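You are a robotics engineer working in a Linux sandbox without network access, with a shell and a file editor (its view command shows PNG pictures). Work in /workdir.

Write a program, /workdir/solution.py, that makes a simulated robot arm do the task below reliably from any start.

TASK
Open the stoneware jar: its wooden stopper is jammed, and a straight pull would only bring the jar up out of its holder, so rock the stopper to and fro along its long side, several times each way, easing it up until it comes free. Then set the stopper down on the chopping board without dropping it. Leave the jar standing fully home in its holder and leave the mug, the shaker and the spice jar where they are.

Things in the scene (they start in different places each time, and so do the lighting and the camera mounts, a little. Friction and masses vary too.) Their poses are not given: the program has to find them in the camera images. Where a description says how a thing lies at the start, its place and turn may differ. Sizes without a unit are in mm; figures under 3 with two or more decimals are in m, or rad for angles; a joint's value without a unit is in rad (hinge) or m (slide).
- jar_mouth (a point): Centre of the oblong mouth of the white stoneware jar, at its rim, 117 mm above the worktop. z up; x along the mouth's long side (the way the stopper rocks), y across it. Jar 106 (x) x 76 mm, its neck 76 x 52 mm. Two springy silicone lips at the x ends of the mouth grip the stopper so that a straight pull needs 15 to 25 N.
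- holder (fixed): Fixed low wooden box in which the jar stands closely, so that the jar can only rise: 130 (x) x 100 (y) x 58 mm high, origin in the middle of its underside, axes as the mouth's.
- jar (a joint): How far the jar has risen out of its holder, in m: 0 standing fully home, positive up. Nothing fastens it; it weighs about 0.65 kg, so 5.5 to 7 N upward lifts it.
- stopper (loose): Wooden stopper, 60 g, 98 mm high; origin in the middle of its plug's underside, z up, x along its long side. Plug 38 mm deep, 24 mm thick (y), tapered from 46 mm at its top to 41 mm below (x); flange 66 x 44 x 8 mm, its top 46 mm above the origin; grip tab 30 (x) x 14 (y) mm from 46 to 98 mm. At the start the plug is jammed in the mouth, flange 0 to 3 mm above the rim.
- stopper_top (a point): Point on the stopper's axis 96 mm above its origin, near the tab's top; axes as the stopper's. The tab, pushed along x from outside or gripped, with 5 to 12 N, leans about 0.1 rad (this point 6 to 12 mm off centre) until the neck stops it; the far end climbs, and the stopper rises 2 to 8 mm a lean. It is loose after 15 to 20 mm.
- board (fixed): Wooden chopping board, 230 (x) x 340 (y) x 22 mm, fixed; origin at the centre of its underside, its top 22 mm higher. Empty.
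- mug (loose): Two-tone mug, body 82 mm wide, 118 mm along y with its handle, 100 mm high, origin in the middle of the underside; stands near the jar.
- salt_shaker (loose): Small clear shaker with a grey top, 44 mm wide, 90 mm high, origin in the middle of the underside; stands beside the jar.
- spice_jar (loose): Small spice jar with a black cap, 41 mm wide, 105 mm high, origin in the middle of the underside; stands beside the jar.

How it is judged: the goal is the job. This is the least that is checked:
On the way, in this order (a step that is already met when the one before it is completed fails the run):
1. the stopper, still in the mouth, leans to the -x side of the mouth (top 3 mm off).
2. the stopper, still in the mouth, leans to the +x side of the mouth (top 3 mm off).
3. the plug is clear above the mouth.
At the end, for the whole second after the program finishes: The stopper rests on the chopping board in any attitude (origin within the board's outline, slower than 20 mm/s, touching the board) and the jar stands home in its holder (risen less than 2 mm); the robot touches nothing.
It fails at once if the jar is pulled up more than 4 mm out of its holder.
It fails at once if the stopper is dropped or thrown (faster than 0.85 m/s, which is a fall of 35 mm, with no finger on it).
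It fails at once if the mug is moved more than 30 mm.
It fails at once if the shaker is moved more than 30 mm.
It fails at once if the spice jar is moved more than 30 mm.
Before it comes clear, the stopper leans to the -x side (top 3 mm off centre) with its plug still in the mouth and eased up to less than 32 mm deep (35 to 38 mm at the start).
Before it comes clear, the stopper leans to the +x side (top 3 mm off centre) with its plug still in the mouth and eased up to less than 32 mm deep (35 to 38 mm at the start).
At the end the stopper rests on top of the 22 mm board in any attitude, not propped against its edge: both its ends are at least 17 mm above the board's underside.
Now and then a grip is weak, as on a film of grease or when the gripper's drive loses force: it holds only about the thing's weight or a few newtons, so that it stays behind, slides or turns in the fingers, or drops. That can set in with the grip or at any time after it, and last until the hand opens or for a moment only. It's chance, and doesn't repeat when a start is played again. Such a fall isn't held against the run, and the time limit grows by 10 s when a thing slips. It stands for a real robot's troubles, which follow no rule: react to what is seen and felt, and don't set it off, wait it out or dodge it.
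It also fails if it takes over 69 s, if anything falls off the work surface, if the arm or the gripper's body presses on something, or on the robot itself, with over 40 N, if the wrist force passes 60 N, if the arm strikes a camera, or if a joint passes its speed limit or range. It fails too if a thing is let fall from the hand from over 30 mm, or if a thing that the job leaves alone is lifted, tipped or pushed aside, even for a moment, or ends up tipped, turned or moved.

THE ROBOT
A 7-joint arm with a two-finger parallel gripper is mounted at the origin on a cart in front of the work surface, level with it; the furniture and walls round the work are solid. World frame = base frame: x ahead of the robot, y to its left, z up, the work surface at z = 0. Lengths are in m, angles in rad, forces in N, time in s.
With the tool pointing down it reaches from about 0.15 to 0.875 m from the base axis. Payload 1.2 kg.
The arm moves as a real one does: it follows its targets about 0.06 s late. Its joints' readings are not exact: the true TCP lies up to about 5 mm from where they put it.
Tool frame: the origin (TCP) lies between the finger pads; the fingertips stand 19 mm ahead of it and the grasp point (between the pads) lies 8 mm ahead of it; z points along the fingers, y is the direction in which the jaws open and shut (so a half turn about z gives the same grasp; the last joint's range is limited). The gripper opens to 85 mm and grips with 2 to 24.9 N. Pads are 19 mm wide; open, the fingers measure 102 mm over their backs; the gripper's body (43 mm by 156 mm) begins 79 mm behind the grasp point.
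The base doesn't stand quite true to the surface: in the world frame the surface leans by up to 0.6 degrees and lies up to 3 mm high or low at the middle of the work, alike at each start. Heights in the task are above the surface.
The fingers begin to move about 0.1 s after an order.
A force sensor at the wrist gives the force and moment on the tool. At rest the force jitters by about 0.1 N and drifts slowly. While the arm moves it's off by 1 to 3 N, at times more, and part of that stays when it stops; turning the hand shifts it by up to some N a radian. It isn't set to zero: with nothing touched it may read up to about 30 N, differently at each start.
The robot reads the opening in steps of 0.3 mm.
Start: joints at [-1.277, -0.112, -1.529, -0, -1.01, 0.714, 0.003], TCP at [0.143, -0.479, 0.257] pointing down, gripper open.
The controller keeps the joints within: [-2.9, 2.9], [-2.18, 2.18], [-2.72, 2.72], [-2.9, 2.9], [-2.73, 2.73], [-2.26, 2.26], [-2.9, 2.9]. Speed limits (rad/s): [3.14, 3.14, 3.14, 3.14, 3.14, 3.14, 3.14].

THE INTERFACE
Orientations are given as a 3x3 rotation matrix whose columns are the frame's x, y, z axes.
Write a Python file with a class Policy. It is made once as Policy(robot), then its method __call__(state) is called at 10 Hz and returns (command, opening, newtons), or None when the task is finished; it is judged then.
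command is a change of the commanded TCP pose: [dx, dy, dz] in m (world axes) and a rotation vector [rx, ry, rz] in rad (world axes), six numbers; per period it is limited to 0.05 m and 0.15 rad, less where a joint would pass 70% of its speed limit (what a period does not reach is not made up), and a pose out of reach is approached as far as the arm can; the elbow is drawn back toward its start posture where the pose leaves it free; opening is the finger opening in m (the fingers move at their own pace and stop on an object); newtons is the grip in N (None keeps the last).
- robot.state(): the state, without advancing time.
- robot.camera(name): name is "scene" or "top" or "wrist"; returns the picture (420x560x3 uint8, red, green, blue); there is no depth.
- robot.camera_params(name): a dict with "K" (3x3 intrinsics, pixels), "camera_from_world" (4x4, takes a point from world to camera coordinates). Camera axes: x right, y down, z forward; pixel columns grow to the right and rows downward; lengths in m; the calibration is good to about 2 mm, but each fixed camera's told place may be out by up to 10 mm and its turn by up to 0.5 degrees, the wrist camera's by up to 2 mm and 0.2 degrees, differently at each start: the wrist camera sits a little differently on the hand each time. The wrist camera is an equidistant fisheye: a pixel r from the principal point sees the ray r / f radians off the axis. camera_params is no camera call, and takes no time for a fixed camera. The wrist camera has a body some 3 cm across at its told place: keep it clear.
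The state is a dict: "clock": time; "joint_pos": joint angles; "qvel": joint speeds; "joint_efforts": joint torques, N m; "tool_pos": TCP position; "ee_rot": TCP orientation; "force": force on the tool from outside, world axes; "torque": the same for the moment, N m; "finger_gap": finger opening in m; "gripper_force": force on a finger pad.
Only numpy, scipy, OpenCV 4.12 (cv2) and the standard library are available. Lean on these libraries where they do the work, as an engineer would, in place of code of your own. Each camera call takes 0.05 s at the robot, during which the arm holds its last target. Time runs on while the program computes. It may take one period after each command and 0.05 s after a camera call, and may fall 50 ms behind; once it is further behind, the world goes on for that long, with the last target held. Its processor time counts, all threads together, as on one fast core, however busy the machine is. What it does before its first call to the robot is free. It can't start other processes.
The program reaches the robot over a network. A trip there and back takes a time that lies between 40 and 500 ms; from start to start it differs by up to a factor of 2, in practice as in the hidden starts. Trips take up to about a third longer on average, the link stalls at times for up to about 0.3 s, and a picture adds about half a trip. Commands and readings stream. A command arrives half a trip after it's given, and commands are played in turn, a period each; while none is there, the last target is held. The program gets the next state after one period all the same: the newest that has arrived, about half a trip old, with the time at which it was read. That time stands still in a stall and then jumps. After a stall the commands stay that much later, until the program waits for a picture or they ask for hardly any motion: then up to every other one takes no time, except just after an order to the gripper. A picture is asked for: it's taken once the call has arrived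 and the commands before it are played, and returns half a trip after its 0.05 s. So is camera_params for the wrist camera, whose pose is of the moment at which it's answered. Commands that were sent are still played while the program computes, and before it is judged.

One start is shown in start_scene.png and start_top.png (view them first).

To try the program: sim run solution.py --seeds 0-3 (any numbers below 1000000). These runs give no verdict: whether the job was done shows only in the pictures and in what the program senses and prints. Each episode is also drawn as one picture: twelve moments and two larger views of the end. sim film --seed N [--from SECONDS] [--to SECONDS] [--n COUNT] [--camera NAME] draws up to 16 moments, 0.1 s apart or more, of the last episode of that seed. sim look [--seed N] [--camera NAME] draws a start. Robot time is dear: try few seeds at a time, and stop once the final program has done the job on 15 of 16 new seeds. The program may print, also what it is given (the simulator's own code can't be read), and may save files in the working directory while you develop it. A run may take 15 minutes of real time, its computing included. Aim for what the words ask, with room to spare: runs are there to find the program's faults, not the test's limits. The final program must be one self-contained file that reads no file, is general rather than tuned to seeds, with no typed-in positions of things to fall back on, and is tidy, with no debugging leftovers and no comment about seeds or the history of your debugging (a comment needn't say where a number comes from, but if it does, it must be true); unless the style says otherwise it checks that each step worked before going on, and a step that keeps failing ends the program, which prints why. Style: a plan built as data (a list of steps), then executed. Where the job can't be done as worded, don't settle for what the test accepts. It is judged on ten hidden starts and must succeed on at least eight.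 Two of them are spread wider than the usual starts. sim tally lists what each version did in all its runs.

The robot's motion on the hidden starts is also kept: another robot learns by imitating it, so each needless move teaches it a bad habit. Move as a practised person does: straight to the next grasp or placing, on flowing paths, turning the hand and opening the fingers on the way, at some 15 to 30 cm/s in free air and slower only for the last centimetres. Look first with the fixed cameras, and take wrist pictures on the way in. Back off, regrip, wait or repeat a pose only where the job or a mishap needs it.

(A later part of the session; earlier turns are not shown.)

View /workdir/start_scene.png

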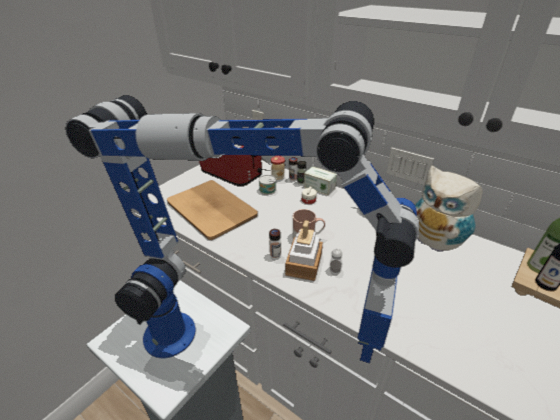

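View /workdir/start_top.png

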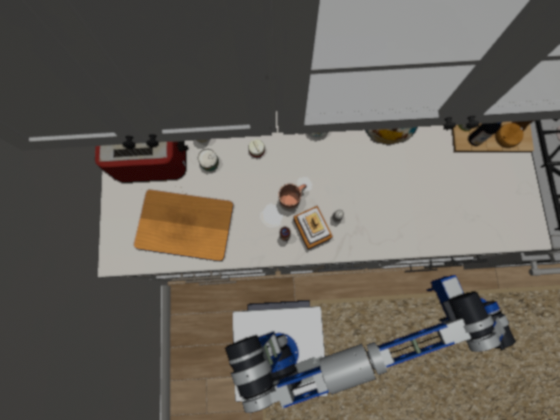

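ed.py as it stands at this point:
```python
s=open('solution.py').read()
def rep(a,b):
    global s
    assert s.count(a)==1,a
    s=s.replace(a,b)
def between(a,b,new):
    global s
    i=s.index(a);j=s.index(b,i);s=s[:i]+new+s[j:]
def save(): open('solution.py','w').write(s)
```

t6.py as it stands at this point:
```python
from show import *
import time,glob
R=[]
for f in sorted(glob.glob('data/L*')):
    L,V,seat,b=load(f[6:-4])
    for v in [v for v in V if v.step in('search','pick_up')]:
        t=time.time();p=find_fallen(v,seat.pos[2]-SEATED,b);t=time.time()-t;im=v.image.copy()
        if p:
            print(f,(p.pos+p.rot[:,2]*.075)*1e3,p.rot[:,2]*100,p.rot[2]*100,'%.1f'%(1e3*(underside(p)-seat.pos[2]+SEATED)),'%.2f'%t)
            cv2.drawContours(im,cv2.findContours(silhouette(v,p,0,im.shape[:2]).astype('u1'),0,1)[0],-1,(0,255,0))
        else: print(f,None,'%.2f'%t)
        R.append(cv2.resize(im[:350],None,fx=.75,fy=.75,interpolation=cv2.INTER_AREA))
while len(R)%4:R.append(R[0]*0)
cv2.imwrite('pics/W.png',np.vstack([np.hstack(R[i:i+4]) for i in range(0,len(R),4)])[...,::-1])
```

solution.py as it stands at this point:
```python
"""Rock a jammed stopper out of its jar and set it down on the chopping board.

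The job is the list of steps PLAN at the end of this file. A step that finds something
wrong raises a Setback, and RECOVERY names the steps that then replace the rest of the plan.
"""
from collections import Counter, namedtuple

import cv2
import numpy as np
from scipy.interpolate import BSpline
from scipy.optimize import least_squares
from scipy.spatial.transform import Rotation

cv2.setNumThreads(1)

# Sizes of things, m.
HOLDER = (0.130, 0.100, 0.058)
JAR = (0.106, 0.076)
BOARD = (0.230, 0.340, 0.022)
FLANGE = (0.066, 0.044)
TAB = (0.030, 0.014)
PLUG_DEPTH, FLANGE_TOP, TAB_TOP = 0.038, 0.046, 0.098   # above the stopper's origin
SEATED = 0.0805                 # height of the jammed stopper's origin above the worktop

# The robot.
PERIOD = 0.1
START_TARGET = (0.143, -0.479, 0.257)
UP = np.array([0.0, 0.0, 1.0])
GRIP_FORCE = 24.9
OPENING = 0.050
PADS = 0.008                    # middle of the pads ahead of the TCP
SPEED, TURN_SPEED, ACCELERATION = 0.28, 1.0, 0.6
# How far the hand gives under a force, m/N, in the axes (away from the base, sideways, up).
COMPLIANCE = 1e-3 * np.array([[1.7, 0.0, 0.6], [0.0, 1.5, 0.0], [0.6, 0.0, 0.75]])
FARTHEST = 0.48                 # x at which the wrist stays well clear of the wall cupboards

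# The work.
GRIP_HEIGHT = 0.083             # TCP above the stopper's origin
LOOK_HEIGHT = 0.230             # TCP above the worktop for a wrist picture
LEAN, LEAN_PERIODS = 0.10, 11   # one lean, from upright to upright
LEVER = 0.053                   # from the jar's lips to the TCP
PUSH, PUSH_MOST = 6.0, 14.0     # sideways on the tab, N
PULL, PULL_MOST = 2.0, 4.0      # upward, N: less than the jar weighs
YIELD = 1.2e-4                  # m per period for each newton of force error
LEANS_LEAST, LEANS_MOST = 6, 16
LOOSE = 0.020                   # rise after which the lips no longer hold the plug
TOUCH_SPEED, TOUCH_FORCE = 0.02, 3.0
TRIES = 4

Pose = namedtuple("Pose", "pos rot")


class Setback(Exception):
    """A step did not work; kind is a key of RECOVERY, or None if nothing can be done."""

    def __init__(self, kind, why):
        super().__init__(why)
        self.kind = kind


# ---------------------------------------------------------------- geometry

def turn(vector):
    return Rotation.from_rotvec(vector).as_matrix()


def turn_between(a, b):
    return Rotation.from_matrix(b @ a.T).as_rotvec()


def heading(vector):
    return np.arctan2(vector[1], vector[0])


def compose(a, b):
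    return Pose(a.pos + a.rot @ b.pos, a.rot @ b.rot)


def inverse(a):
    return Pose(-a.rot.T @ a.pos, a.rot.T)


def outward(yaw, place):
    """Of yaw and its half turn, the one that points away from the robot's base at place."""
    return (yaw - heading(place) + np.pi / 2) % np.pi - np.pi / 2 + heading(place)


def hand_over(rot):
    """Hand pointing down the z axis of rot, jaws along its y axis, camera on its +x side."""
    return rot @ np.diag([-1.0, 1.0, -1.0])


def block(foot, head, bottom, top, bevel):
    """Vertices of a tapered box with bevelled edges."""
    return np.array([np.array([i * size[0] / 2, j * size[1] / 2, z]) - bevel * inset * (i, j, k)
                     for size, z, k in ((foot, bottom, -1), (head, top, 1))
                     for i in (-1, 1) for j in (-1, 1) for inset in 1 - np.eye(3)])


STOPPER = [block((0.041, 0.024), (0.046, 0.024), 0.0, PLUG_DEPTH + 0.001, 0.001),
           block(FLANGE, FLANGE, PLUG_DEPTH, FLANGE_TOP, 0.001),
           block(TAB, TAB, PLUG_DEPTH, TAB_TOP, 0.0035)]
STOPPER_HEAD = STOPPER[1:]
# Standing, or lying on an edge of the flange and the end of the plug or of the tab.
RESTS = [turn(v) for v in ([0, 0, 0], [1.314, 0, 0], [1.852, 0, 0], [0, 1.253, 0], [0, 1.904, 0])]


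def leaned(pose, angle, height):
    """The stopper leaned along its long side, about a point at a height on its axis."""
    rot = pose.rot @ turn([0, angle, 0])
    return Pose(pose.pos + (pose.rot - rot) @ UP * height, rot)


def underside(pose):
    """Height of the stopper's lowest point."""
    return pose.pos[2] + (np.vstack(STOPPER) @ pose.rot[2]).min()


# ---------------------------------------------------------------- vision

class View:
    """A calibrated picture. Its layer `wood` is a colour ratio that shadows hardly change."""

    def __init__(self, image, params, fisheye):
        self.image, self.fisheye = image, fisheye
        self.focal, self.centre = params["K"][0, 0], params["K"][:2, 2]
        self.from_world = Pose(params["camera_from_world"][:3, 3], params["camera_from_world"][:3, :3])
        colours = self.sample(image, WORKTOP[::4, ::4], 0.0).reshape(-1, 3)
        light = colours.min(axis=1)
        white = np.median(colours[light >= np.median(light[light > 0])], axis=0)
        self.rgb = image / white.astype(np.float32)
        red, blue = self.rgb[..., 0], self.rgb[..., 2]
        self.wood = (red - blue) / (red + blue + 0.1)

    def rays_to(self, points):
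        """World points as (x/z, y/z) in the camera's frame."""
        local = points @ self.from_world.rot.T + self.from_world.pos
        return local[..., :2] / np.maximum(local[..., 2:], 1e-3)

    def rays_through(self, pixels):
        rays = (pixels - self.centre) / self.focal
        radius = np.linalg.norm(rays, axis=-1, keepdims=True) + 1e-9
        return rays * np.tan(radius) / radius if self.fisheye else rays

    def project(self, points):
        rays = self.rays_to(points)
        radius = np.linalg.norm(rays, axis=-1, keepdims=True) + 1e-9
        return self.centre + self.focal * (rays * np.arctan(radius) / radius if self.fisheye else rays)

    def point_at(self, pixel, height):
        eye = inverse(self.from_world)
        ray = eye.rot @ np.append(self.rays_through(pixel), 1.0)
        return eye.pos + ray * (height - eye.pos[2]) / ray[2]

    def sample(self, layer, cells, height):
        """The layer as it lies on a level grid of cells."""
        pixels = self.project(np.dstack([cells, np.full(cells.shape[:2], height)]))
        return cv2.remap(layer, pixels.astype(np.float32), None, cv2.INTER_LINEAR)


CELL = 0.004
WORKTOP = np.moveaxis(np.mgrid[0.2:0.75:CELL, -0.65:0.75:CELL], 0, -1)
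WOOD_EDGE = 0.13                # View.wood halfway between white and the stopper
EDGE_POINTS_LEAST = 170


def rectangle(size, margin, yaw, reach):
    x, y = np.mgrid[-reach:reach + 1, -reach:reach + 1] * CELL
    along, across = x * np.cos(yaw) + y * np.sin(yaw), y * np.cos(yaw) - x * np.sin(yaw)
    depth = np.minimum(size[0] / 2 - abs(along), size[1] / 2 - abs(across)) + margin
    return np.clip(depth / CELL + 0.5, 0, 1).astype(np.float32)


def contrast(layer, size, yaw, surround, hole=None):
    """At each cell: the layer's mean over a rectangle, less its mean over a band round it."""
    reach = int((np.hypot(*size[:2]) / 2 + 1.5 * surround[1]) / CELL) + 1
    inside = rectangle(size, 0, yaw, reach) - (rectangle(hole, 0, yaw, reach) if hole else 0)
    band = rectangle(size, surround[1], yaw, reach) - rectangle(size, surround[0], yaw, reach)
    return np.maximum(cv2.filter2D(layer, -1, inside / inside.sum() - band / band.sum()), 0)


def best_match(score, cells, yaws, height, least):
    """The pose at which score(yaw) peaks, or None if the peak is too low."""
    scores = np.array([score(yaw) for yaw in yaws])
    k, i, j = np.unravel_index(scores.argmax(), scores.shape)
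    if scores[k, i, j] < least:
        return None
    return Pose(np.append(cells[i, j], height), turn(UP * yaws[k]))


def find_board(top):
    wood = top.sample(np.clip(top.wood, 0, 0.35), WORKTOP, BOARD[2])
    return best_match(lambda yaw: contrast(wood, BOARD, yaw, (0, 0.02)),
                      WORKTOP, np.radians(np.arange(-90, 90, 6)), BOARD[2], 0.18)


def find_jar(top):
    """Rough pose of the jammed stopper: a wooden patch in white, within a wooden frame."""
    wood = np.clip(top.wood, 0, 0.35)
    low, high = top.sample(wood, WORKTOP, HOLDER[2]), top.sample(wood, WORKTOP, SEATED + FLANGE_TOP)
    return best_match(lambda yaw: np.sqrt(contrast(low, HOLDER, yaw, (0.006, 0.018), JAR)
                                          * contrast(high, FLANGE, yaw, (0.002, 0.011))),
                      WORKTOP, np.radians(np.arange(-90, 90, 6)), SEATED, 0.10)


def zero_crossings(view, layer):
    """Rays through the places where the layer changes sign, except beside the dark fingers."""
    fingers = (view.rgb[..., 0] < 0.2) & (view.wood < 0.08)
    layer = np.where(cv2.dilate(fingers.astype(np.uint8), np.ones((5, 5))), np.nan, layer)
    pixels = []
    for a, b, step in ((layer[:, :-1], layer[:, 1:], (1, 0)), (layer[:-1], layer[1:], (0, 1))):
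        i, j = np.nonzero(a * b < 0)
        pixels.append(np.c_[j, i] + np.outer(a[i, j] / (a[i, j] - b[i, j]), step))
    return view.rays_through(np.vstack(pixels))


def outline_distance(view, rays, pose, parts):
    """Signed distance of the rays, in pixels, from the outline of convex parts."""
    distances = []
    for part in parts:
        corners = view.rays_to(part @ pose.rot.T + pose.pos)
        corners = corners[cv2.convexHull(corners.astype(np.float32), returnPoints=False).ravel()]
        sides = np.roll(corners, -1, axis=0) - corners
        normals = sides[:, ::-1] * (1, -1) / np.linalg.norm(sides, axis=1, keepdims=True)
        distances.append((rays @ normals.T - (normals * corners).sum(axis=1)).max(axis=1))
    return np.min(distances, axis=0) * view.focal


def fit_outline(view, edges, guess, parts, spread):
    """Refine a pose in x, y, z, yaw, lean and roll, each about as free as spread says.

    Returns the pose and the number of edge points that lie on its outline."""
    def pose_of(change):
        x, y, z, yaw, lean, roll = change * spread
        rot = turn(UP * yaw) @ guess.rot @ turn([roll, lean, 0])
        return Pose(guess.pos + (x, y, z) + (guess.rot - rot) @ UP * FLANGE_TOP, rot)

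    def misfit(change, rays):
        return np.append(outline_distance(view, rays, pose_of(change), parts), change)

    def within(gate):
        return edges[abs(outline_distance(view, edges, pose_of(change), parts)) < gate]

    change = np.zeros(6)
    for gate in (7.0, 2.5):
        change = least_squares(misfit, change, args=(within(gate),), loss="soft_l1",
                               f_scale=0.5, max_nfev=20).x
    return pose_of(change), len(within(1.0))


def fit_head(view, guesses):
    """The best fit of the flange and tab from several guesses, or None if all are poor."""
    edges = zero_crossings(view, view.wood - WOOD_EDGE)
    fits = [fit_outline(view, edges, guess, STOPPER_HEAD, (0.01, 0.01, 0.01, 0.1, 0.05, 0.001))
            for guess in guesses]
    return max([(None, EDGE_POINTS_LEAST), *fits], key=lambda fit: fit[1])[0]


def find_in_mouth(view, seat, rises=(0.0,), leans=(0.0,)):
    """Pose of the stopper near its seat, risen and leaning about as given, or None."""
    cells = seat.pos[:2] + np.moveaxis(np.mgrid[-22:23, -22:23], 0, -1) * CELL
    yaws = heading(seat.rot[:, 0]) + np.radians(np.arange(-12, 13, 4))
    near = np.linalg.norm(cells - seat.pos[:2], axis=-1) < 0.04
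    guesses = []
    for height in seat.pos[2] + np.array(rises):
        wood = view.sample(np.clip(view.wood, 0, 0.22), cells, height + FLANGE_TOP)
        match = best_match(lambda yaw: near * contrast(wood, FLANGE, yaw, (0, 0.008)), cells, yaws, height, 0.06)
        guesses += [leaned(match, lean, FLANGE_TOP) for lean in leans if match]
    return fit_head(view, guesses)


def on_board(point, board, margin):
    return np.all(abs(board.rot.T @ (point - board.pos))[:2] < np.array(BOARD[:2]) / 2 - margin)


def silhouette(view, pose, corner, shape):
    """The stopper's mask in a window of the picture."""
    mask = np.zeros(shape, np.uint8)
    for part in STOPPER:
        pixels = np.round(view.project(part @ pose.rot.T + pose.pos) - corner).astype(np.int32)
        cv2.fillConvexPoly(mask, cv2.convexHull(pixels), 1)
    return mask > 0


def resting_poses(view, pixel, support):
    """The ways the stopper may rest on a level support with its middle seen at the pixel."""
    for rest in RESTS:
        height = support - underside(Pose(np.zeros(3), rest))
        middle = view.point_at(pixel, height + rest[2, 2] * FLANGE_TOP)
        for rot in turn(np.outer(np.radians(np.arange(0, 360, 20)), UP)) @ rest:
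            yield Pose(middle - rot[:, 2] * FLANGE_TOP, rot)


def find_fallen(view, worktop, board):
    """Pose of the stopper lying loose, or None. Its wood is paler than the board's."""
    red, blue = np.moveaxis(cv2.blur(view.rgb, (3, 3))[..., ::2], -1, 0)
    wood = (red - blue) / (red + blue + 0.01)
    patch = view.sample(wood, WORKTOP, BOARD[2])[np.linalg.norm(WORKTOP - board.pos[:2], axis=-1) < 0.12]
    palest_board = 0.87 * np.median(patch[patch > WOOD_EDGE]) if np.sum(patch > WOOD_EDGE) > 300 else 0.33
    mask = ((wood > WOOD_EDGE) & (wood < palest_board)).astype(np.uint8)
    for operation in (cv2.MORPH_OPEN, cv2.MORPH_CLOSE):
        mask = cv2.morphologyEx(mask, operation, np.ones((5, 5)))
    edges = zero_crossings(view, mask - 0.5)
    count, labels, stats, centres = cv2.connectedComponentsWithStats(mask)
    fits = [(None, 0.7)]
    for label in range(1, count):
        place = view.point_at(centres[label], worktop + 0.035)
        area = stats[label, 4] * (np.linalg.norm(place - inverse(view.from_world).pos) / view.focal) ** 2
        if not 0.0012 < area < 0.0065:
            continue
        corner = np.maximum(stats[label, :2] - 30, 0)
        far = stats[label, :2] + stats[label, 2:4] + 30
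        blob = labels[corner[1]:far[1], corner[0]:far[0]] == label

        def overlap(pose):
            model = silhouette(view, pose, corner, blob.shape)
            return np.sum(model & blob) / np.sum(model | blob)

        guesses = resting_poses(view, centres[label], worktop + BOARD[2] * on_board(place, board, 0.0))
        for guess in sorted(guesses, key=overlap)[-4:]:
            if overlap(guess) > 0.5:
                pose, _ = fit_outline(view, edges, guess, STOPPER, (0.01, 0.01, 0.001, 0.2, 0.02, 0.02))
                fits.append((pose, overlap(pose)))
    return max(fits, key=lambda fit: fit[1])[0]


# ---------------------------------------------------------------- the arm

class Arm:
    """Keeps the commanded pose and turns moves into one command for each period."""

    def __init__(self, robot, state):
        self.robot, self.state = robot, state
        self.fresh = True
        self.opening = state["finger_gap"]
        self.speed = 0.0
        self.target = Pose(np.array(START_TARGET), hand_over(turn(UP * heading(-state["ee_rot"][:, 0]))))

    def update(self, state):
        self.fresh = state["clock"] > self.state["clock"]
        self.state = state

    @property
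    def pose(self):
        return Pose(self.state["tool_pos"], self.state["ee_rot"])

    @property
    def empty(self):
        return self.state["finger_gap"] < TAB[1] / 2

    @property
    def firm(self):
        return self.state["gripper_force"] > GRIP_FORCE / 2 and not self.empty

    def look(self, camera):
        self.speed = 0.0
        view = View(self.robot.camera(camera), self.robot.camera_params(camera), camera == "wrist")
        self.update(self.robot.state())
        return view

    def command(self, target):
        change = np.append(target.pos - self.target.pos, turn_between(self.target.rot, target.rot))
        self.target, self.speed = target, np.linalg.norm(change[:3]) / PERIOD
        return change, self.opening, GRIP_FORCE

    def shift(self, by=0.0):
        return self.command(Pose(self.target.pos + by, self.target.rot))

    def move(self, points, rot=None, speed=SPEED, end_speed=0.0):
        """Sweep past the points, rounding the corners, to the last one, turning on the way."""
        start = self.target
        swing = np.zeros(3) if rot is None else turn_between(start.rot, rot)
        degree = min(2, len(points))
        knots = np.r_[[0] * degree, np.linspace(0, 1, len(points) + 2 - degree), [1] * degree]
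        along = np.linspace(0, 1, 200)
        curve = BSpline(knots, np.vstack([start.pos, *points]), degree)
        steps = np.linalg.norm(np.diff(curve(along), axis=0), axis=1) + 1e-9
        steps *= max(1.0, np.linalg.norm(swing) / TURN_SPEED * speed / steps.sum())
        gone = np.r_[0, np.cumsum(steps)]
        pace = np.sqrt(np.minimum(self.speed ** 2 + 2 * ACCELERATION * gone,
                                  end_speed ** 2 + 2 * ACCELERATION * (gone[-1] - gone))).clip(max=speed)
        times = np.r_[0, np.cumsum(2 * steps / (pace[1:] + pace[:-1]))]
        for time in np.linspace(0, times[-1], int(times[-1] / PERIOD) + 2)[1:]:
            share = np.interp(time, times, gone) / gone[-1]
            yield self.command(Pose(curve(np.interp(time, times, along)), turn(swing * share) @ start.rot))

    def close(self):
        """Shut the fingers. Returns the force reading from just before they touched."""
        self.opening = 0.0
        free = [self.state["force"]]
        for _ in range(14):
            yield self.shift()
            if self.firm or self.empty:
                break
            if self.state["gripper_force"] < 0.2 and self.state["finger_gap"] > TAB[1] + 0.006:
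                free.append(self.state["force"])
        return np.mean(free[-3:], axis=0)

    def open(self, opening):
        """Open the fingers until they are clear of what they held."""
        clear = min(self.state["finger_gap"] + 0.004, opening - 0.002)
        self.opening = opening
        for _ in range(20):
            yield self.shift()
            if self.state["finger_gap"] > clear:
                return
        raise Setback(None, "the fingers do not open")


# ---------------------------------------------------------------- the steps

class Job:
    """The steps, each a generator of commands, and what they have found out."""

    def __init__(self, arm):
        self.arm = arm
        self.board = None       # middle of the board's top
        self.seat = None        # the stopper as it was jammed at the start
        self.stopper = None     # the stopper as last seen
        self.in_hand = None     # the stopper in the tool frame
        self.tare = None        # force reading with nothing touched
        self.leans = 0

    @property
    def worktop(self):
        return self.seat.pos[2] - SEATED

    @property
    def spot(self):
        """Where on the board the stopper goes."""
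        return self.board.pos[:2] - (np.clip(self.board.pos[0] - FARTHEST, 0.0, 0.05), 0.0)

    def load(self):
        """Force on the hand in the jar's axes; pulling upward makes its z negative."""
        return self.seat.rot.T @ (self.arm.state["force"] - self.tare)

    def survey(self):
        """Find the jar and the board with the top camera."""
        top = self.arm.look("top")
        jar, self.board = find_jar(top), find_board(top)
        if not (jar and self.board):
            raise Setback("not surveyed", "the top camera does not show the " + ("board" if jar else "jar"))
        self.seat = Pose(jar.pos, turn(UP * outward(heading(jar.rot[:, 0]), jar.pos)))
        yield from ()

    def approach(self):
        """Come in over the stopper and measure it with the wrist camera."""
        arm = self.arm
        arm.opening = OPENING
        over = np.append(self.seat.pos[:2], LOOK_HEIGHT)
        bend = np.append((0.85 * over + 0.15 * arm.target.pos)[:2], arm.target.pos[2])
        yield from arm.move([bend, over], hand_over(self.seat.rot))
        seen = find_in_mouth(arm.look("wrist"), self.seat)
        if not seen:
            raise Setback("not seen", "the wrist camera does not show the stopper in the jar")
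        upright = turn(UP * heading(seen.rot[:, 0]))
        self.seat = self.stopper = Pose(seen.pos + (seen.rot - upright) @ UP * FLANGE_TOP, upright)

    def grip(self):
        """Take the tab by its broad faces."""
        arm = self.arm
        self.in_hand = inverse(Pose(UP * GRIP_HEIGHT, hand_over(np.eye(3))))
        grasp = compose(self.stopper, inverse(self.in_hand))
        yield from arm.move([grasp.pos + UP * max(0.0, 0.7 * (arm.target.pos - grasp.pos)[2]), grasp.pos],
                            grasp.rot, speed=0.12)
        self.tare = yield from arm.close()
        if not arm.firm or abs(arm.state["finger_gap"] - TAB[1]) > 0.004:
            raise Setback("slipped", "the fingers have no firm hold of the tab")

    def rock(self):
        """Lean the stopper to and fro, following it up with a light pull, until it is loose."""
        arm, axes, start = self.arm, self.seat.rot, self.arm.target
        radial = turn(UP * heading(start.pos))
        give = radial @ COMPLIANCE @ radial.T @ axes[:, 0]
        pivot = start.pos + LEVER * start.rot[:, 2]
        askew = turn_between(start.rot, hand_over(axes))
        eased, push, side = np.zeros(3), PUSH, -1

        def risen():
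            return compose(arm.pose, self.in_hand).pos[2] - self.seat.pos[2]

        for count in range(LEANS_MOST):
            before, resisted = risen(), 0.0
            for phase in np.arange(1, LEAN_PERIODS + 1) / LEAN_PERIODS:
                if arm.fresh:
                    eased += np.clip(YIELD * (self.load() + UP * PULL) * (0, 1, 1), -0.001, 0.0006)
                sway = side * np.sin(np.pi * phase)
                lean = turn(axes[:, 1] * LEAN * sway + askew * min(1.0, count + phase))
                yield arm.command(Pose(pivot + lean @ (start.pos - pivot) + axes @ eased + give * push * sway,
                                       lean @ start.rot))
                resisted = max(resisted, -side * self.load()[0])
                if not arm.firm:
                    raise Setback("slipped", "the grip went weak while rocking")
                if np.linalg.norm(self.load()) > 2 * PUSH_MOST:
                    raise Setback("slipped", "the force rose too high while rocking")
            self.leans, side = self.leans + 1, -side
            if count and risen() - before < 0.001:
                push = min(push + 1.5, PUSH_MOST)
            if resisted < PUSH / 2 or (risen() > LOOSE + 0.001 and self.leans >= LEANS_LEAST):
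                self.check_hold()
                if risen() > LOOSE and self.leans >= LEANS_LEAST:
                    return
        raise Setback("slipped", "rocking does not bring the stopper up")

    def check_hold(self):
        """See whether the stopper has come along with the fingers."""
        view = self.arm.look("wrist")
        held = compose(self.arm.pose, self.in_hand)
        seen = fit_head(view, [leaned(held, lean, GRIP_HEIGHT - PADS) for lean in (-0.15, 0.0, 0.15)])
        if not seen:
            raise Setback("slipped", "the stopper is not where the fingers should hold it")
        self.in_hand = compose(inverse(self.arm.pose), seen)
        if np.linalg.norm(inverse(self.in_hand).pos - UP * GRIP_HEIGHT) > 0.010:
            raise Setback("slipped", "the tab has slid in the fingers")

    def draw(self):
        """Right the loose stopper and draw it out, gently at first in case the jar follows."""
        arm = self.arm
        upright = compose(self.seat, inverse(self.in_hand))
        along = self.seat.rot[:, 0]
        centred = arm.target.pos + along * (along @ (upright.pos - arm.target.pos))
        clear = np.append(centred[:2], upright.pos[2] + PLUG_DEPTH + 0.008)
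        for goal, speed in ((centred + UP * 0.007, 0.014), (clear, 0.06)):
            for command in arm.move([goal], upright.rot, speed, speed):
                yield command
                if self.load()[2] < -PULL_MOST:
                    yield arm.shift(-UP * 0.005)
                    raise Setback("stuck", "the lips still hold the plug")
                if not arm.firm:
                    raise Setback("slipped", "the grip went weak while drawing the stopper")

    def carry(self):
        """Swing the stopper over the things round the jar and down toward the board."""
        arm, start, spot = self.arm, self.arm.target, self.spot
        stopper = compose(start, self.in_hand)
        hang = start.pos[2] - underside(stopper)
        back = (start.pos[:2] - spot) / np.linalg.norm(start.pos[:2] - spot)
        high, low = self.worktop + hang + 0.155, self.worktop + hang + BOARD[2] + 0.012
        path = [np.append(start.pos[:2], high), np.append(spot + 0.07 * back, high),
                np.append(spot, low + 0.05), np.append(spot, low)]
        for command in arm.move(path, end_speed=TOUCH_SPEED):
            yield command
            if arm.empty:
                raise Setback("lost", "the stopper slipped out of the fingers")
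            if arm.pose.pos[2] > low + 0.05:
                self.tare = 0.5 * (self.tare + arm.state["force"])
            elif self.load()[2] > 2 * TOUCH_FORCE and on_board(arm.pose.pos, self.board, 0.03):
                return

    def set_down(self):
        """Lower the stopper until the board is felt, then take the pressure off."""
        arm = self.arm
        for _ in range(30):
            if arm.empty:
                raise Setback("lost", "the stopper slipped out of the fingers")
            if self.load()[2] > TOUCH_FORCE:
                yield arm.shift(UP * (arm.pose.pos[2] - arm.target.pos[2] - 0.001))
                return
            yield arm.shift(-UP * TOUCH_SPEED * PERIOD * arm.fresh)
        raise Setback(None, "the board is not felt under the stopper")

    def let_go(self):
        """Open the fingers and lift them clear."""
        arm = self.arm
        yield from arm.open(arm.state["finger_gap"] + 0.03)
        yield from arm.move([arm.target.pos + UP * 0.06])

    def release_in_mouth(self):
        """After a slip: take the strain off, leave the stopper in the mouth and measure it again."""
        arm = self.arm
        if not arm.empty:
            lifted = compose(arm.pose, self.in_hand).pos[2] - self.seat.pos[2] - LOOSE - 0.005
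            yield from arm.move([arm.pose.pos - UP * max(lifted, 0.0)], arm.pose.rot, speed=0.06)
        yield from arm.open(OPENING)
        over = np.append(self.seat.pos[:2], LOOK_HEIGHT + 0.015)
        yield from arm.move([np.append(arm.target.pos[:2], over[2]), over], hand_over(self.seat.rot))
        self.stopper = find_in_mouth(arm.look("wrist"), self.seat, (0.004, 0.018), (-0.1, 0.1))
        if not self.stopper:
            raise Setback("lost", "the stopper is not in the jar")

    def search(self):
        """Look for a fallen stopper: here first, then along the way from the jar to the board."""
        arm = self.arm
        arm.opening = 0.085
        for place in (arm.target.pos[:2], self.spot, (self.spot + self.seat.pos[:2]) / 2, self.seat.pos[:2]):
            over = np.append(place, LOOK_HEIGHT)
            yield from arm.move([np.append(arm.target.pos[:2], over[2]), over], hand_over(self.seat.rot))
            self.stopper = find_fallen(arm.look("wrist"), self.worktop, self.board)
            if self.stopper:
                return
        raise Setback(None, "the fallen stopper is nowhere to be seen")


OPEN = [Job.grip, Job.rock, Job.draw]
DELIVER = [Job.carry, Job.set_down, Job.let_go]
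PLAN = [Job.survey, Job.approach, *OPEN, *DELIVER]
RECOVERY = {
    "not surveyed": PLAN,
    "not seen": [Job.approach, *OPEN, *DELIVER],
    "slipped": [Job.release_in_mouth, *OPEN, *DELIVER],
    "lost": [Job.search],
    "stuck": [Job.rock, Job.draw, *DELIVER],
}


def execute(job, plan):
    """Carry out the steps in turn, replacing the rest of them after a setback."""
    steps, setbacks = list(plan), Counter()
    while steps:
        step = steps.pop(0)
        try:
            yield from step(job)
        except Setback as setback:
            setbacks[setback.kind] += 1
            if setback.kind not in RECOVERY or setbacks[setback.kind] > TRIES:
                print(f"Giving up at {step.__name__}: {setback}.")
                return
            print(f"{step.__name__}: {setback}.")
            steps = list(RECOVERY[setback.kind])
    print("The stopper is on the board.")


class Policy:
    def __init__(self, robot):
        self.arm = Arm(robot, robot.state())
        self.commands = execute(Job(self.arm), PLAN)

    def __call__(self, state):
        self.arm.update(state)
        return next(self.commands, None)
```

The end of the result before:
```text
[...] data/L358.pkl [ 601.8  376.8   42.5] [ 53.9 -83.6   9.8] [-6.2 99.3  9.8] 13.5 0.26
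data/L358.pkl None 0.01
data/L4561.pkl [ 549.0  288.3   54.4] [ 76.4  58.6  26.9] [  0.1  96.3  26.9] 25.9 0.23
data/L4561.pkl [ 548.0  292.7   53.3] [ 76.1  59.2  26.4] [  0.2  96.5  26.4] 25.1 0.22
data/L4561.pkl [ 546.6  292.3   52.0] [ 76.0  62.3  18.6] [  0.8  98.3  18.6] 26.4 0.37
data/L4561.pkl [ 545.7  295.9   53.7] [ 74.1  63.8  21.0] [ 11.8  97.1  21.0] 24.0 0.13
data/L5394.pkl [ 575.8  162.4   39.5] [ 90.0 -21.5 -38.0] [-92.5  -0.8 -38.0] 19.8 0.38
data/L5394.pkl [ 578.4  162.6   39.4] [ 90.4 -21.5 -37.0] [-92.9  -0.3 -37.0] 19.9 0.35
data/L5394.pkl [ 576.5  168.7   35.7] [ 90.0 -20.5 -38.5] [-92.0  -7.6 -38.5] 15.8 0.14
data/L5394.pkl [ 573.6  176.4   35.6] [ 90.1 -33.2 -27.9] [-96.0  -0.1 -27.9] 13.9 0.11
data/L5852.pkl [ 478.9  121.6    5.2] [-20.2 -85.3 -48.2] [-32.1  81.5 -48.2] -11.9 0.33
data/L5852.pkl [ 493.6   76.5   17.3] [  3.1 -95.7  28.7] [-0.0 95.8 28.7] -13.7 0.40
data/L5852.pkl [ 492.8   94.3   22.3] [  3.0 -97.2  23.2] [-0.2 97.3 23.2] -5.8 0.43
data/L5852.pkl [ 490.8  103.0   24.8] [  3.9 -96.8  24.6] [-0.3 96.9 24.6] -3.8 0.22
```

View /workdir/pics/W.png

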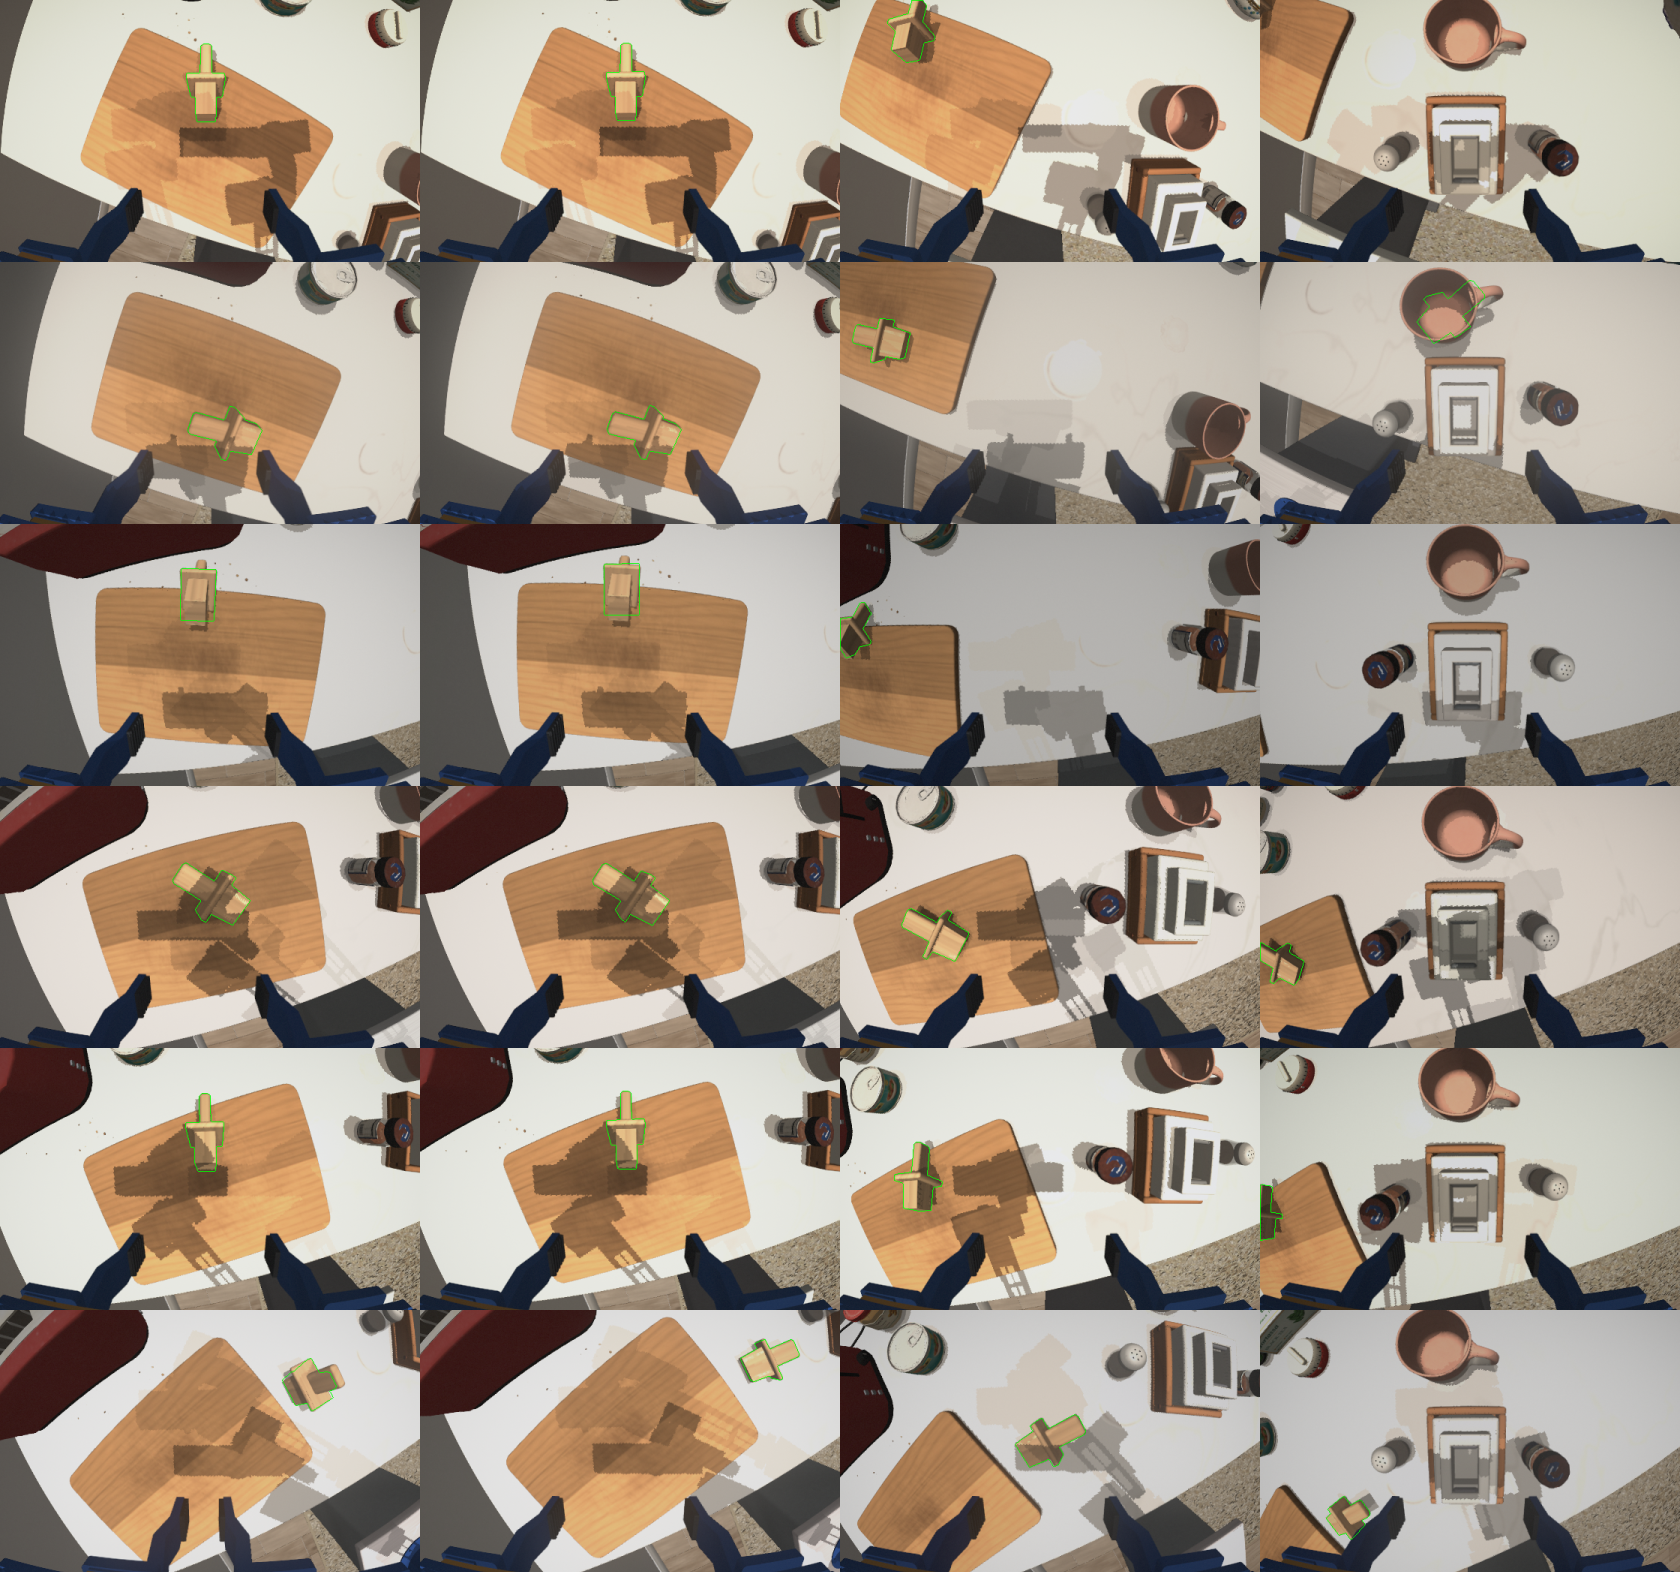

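```bash
cd /workdir; python3 - <<'E'
from ed import *
between("# Standing, or lying","def leaned",'''# Standing; lying on an edge of the flange and the end of the plug or tab; propped on the board's edge.
RESTS = [np.eye(3),
         *(turn([angle, 0, 0]) for angle in (1.314, 1.852, 0.95, 2.2)),
         *(turn([0, angle, 0]) for angle in (1.253, 1.904, 0.90, 2.25))]


''')
rep('''    red, blue = np.moveaxis(cv2.blur(view.rgb, (3, 3))[..., ::2], -1, 0)''','''    red, green, blue = cv2.split(cv2.blur(view.rgb, (3, 3)))''')
rep("    mask = ((wood > WOOD_EDGE) & (wood < palest_board)).astype(np.uint8)","    pink = red - green > 0.68 * (red - blue)\n    mask = ((wood > WOOD_EDGE) & (wood < palest_board) & ~pink).astype(np.uint8)")
rep("(0.01, 0.01, 0.001, 0.2, 0.02, 0.02)","(0.01, 0.01, 0.0001, 0.2, 0.01, 0.01)")
rep("[(None, 0.7)]","[(None, 0.75)]")
rep('''        guesses = resting_poses(view, centres[label], worktop + BOARD[2] * on_board(place, board, 0.0))
''','''        supports = {worktop + BOARD[2] * on_board(place, board, margin) for margin in (-0.02, 0.06)}
        guesses = [pose for support in supports for pose in resting_poses(view, centres[label], support)]
''')
rep("key=overlap)[-4:]","key=overlap)[-6:]")
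rep("FARTHEST = 0.48                 # x at which the wrist stays well clear of the wall cupboards",
    "ROOMY_X = 0.46                  # up to here the wrist stays well clear of the wall cupboards\nFARTHEST_X = 0.58               # beyond this the hand does not fit in at all")
rep("self.board.pos[0] - FARTHEST, 0.0, 0.05","self.board.pos[0] - ROOMY_X, 0.0, 0.04")
rep("2.0, 4.0      #","2.0, 4.5      #")
rep("< TAB[1] / 2","< TAB[1] - 0.004")
# velocity instead of speed
rep("        self.speed = 0.0\n        self.target","        self.velocity = np.zeros(3)\n        self.target")
rep("        self.speed = 0.0\n        view","        self.velocity = np.zeros(3)\n        view")
rep("self.target, self.speed = target, np.linalg.norm(change[:3]) / PERIOD","self.target, self.velocity = target, change[:3] / PERIOD")
rep("        pace = np.sqrt(np.minimum(self.speed ** 2","        ahead = curve(0.02) - start.pos\n        start_speed = max(0.0, self.velocity @ ahead / (np.linalg.norm(ahead) + 1e-9))\n        pace = np.sqrt(np.minimum(start_speed ** 2")
rep('''                    eased += np.clip(YIELD * (self.load() + UP * PULL) * (0, 1, 1), -0.001, 0.0006)
''','''                    most = (0.0, 0.001, 0.0006 if risen() < LOOSE + 0.005 else 0.0)
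                    eased += np.clip(YIELD * (self.load() + UP * PULL), (0.0, -0.001, -0.001), most)
''')
rep("            before, resisted = risen(), 0.0\n","            before, resisted, travel = risen(), 0.0, 0.0\n")
rep("                if not arm.firm:\n                    raise Setback(\"slipped\", \"the grip went weak while rocking\")","                travel = max(travel, side * axes[:, 0] @ (arm.pose.pos - self.seat.pos))\n                if not arm.firm:\n                    raise Setback(\"slipped\", \"the grip went weak while rocking\")")
rep("            self.leans, side = self","""            if before < TIGHT and resisted < PUSH / 2 and travel > 0.011:
                raise Setback("slipped", "the fingers slide on the tab")
            self.leans, side = self""")
rep("if resisted < PUSH / 2 or (risen() > LOOSE + 0.001 and","if resisted < PUSH / 2 or (risen() > LOOSE and")
rep("LOOSE = 0.020 ","TIGHT = 0.012                   # rise up to which the lips resist every lean\nLOOSE = 0.020 ")
between("    def carry(self)","    def let_go",'''    def check_held(self):
        if self.arm.empty:
            over_jar = np.linalg.norm((self.arm.pose.pos - self.seat.pos)[:2]) < 0.06
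            raise Setback("slipped" if over_jar else "lost", "the stopper slipped out of the fingers")

    def carry(self):
        """Swing the stopper over the things round the jar and down toward the board."""
        arm, start, spot = self.arm, self.arm.target, self.spot
        grounded = self.worktop + start.pos[2] - underside(compose(start, self.in_hand))
        crowded = np.linalg.norm((start.pos - self.seat.pos)[:2]) < 0.3
        high, low = grounded + (0.155 if crowded else 0.08), grounded + BOARD[2] + 0.012
        path = [np.append(start.pos[:2], high), np.append(0.85 * spot + 0.15 * start.pos[:2], high),
                np.append(spot, 0.6 * low + 0.4 * high), np.append(spot, low)]
        for command in arm.move(path, end_speed=TOUCH_SPEED):
            yield command
            self.check_held()
            if arm.pose.pos[2] > low + 0.04 or np.linalg.norm(arm.pose.pos[:2] - spot) > 0.03:
                self.tare = 0.5 * (self.tare + arm.state["force"])

    def set_down(self):
        """Lower the stopper until the board is felt and stops the hand, then take the pressure off."""
        arm = self.arm
        lowest, height = arm.target.pos[2] - 0.05, np.inf
        for _ in range(60):
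            self.check_held()
            felt = self.load()[2] > TOUCH_FORCE
            if felt and arm.fresh and height - arm.pose.pos[2] < 0.0007:
                held_up = arm.pose.pos[2] - arm.target.pos[2]
                if held_up > 0.002:
                    yield arm.shift(UP * (held_up - 0.001))
                    return
                self.tare = arm.state["force"]
            height = arm.pose.pos[2]
            lower = arm.fresh and not felt and arm.target.pos[2] > lowest
            yield arm.shift(-UP * TOUCH_SPEED * PERIOD * lower)
        raise Setback(None, "the board is not felt under the stopper")

''')
between("    def search(self)","def execute",'''    def search(self):
        """Look for a fallen stopper: here first, then along the way from the jar to the board."""
        arm, jar = self.arm, self.seat.pos[:2]
        arm.opening = OPENING
        for place in (arm.target.pos[:2], (self.spot + jar) / 2, jar, self.spot):
            over = np.append(place, max(LOOK_HEIGHT, arm.target.pos[2]))
            yield from arm.move([np.append(arm.target.pos[:2], over[2]), over], hand_over(self.seat.rot))
            self.stopper = find_fallen(arm.look("wrist"), self.worktop, self.board)
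            if self.stopper:
                return
        raise Setback(None, "the fallen stopper is nowhere to be seen")

    def look_again(self):
        self.stopper = find_fallen(self.arm.look("wrist"), self.worktop, self.board)
        if not self.stopper:
            raise Setback("lost", "the fallen stopper is no longer in sight")

    def lies_on_board(self):
        ends = (self.stopper.pos + self.stopper.rot[:, 2] * height for height in (0.0, TAB_TOP))
        return all(on_board(end, self.board, 0.02) for end in ends)

    def confirm(self):
        """A stopper that fell onto the board and has come to rest there needs no more handling."""
        if self.lies_on_board():
            self.look_again()
        if not self.lies_on_board():
            raise Setback("astray", "the stopper does not lie wholly on the board")
        yield from ()

    def close_in(self):
        """Come in over the fallen stopper and measure it from near by."""
        arm = self.arm
        grasp, width = grasp_of_fallen(self.stopper)
        arm.opening = width + 0.03
        over = np.array([min(grasp.pos[0], ROOMY_X + 0.04), grasp.pos[1], max(grasp.pos[2] + 0.07, 0.16)])
        yield from arm.move([np.append(over[:2], arm.target.pos[2]), over], grasp.rot)
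        self.look_again()

    def pick_up(self):
        """Take the fallen stopper from above."""
        arm, start = self.arm, self.arm.target
        grasp, width = grasp_of_fallen(self.stopper)
        if grasp.pos[0] > FARTHEST_X:
            raise Setback(None, "the fallen stopper lies too far back to be reached safely")
        arm.opening, self.tare = width + 0.03, arm.state["force"]
        path = [np.append(grasp.pos[:2], start.pos[2]), grasp.pos + UP * 0.05, grasp.pos]
        for command in arm.move(path, grasp.rot, speed=0.08):
            yield command
            if np.linalg.norm(self.load()) > 2 * TOUCH_FORCE:
                raise Setback("lost", "something is in the way of the hand")
        self.tare = yield from arm.close()
        self.in_hand = compose(inverse(grasp), self.stopper)
        if not arm.firm:
            yield from arm.open(width + 0.03)
            raise Setback("lost", "the fingers have no firm hold of the fallen stopper")


OPEN = [Job.grip, Job.rock, Job.draw]
DELIVER = [Job.carry, Job.set_down, Job.let_go]
PLAN = [Job.survey, Job.approach, *OPEN, *DELIVER]
RECOVERY = {
    "not surveyed": PLAN,
    "not seen": [Job.approach, *OPEN, *DELIVER],
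    "stuck": [Job.rock, Job.draw, *DELIVER],
    "slipped": [Job.release_in_mouth, *OPEN, *DELIVER],
    "lost": [Job.search, Job.confirm],
    "astray": [Job.close_in, Job.pick_up, *DELIVER],
}


''')
rep("        arm.opening = OPENING\n        for place","        arm.opening = max(arm.opening, OPENING)\n        for place")
rep('''# ---------------------------------------------------------------- vision''','''def grasp_of_fallen(pose):
    """Hand pose on the higher end of a loose stopper, and the width between the jaws there."""
    height, size = (0.075, TAB) if pose.rot[2, 2] > 0 else (0.018, (0.043, 0.024))
    across = 1 if abs(pose.rot[2, 1]) < 0.5 else 0
    place = pose.pos + pose.rot[:, 2] * height + UP * PADS
    yaw = outward(heading(pose.rot[:, across]) + np.pi / 2, place)
    return Pose(place, hand_over(turn(UP * yaw))), size[across]


# ---------------------------------------------------------------- vision''')
save()
E
python3 t6.py
cat > f_drop.py <<'E'
def _fault(c,st):
    k=int(_PICS[0][1].sum())%10000
    if _J['step']=='carry' and _J['n']>=7+k%7 and not _J.get('done'): return c[0],(0.018 if _J['n']<9+k%7 else 0),c[2]
    if _J['step'] in('search','release_in_mouth'): _J['done']=1
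    return c
E
cat solution.py dev_tail.py f_drop.py > dev.py; mkdir -p old; mv data/L* old; sim run dev.py --seeds 10-14 | grep -vE "Fz \[|  fit"
```

```text
data/L1136.pkl [ 566.7  291.4   33.9] [ 87.4  32.3 -36.2] [-93.2   0.1 -36.2] 12.0 0.39
data/L1136.pkl [ 567.9  291.9   33.9] [ 87.6  32.3 -35.9] [-93.3   0.2 -35.9] 12.0 0.39
data/L1136.pkl [ 564.9  296.0   43.1] [ 86.8  33.8 -36.5] [-93.1  -0.5 -36.5] 21.2 0.19
data/L1136.pkl None 0.01
data/L1556.pkl [ 456.0  316.3   51.6] [  0.4  97.2  23.6] [-0.0 97.2 23.6] 21.9 0.46
data/L1556.pkl [ 456.9  317.1   51.7] [  0.7  96.8  25.1] [-0.2 96.8 25.1] 21.5 0.66
data/L1556.pkl [ 454.5  325.1   51.6] [  0.2  97.3  23.1] [  0.1  97.3  23.1] 22.0 0.22
data/L1556.pkl None 0.04
data/L358.pkl [ 606.6  387.2   23.3] [ 69.2 -15.3 -70.6] [-70.8  -1.4 -70.6] -2.8 0.20
data/L358.pkl [ 566.8  397.2   66.3] [-66.5  22.4  71.3] [-69.8   6.9  71.3] -3.1 0.20
data/L358.pkl [ 606.1  393.7   23.0] [ 68.7 -13.0 -71.5] [-69.9  -0.0 -71.5] -3.1 0.18
data/L358.pkl None 0.12
data/L4561.pkl [ 549.0  288.6   50.5] [ 76.7  59.2  24.9] [  0.1  96.9  24.9] 23.1 0.22
data/L4561.pkl [ 548.0  293.0   49.6] [ 76.3  59.5  25.3] [  0.0  96.8  25.3] 22.1 0.21
data/L4561.pkl [ 546.5  294.7   48.4] [ 76.2  61.2  21.3] [  0.1  97.7  21.3] 22.2 0.54
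data/L4561.pkl [ 545.2  301.8   48.2] [ 74.1  63.7  21.1] [ 10.5  97.2  21.1] 18.9 0.21
data/L5394.pkl [ 575.8  162.4   40.2] [ 90.0 -21.6 -37.8] [-92.6  -0.5 -37.8] 20.6 0.39
data/L5394.pkl [ 576.8  163.3   26.3] [ 88.1 -20.7 -42.5] [-90.5  -0.2 -42.5] 6.2 0.39
data/L5394.pkl [ 576.6  172.9   28.9] [ 89.9 -20.8 -38.6] [-91.5 -11.3 -38.6] 8.9 0.20
data/L5394.pkl [ 572.4  193.0   21.6] [ 90.2 -34.4 -26.1] [-96.5   0.0 -26.1] -0.7 0.34
data/L5852.pkl [ 488.7  140.9   61.1] [  3.2 -38.0  92.4] [-2.1 38.1 92.4] -11.2 0.49
data/L5852.pkl [ 494.1   79.8   21.8] [  2.9 -96.2  27.2] [-0.1 96.2 27.2] -8.2 0.57
data/L5852.pkl [ 493.5   94.3   26.9] [  3.3 -96.6  25.5] [-0.1 96.7 25.5] -2.0 0.67
data/L5852.pkl [ 491.5  100.1   28.8] [  4.5 -96.6  25.6] [-0.1 96.7 25.6] -0.1 0.46
seed 10: ran (24.37 s, 0.46 s of it while the program computed)
  peaks (forces smoothed over 0.04 s; joint_speed as a share of its limit): {'wrist_N': 9.55, 'joint_speed': 0.23}
  printed:
    rock: the grip went weak while rocking.
    The stopper is on the board.
    log 21 seat [ 408.2 -348.6   79.1] board [ 464.0  314.0   22.0] hand in stopper [-0.5  0.1 81.0]
     rise [  1.0   5.1   6.8  11.4  13.3  18.1  18.8  22.6] 
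     x    [-7.0  2.2 -7.8  2.8 -7.7  9.2 -6.4 12.5] 
     Fx   [ 7.4 -7.0  6.7 -8.1  6.7 -5.5  6.3 -3.4] 
     Fz-  [-1.5 -1.1 -4.5  0.0 -4.3 -2.6 -2.1 -2.6]
seed 11: ran (25.23 s, 1.24 s of it while the program computed)
  peaks (forces smoothed over 0.04 s; joint_speed as a share of its limit): {'wrist_N': 12.62, 'joint_speed': 0.28}
  printed:
    carry: the stopper slipped out of the fingers.
    confirm: the stopper does not lie wholly on the board.
    The stopper is on the board.
    log 4393 seat [ 403.1 -260.7   76.1] board [ 444.0  214.0   22.0] hand in stopper [-7.7 -0.1 77.3]
     rise [  1.5   5.9   7.7  12.3  13.9  20.1] 
     x    [-4.7  2.9 -6.8  1.6 -8.3  6.9] 
     Fx   [ 8.1 -7.1  6.2 -7.4  5.6 -5.3] 
     Fz-  [-2.3 -2.1 -4.0 -2.6 -4.4 -3.1]
seed 12: ran (23.43 s, 0.45 s of it while the program computed)
  peaks (forces smoothed over 0.04 s; joint_speed as a share of its limit): {'wrist_N': 9.48, 'joint_speed': 0.21}
  printed:
    rock: the grip went weak while rocking.
    The stopper is on the board.
    log 6100 seat [468.8 -80.8  79.2] board [ 508.0  310.0   22.0] hand in stopper [-0.1  1.3 79.9]
     rise [  1.1   5.0   6.8  10.9  12.6  18.1  17.4  22.7] 
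     x    [ -9.6  -1.3 -10.4  -2.1 -11.8   4.3 -11.4  10.0] 
     Fx   [ 7.9 -7.1  5.9 -7.3  5.5 -5.9  5.4 -4.9] 
     Fz-  [-1.3 -2.7 -4.0 -2.8 -3.8 -4.0 -3.7 -3.7]
seed 13: ran (24.42 s, 0.58 s of it while the program computed)
  peaks (forces smoothed over 0.04 s; joint_speed as a share of its limit): {'wrist_N': 13.28, 'joint_speed': 0.22}
  printed:
    rock: the tab has slid in the fingers.
    The stopper is on the board.
    log 516 seat [ 394.3 -228.4   79.8] board [ 460.0  366.0   22.0] hand in stopper [-1.0  2.5 81.5]
     rise [  1.5   5.9   7.7  12.0  13.5  21.6  15.6  20.8] 
     x    [-5.2  3.0 -6.8  1.7 -8.2 13.0 -5.7 10.8] 
     Fx   [ 7.4 -7.2  5.4 -7.3  5.1 -5.6  5.4 -4.4] 
     Fz-  [-2.1 -2.9 -4.1 -3.2 -5.2 -3.3  0.1 -3.5]
seed 14: ran (26.67 s, 1.04 s of it while the program computed)
  peaks (forces smoothed over 0.04 s; joint_speed as a share of its limit): {'wrist_N': 14.97, 'joint_speed': 0.41}
  printed:
    carry: the stopper slipped out of the fingers.
    confirm: the stopper does not lie wholly on the board.
    The stopper is on the board.
    log 6364 seat [ 402.9 -154.2   77.7] board [ 448.0  350.0   22.0] hand in stopper [-0.0  7.9 76.3]
     rise [  1.1   7.0   9.1  14.1  14.6  21.2] 
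     x    [-6.1  5.3 -5.2  6.5 -7.8 13.8] 
     Fx   [ 8.3 -8.8  7.2 -7.2  5.1 -6.3] 
     Fz-  [-0.6 -3.6 -3.3 -3.6 -3.1 -3.2]
seed 10 drawn, picture: /workdir/pics/film_32_10.png
seed 11 drawn, picture: /workdir/pics/film_32_11.png
seed 12 drawn, picture: /workdir/pics/film_32_12.png
seed 13 drawn, picture: /workdir/pics/film_32_13.png
seed 14 drawn, picture: /workdir/pics/film_32_14.png
5 run
```

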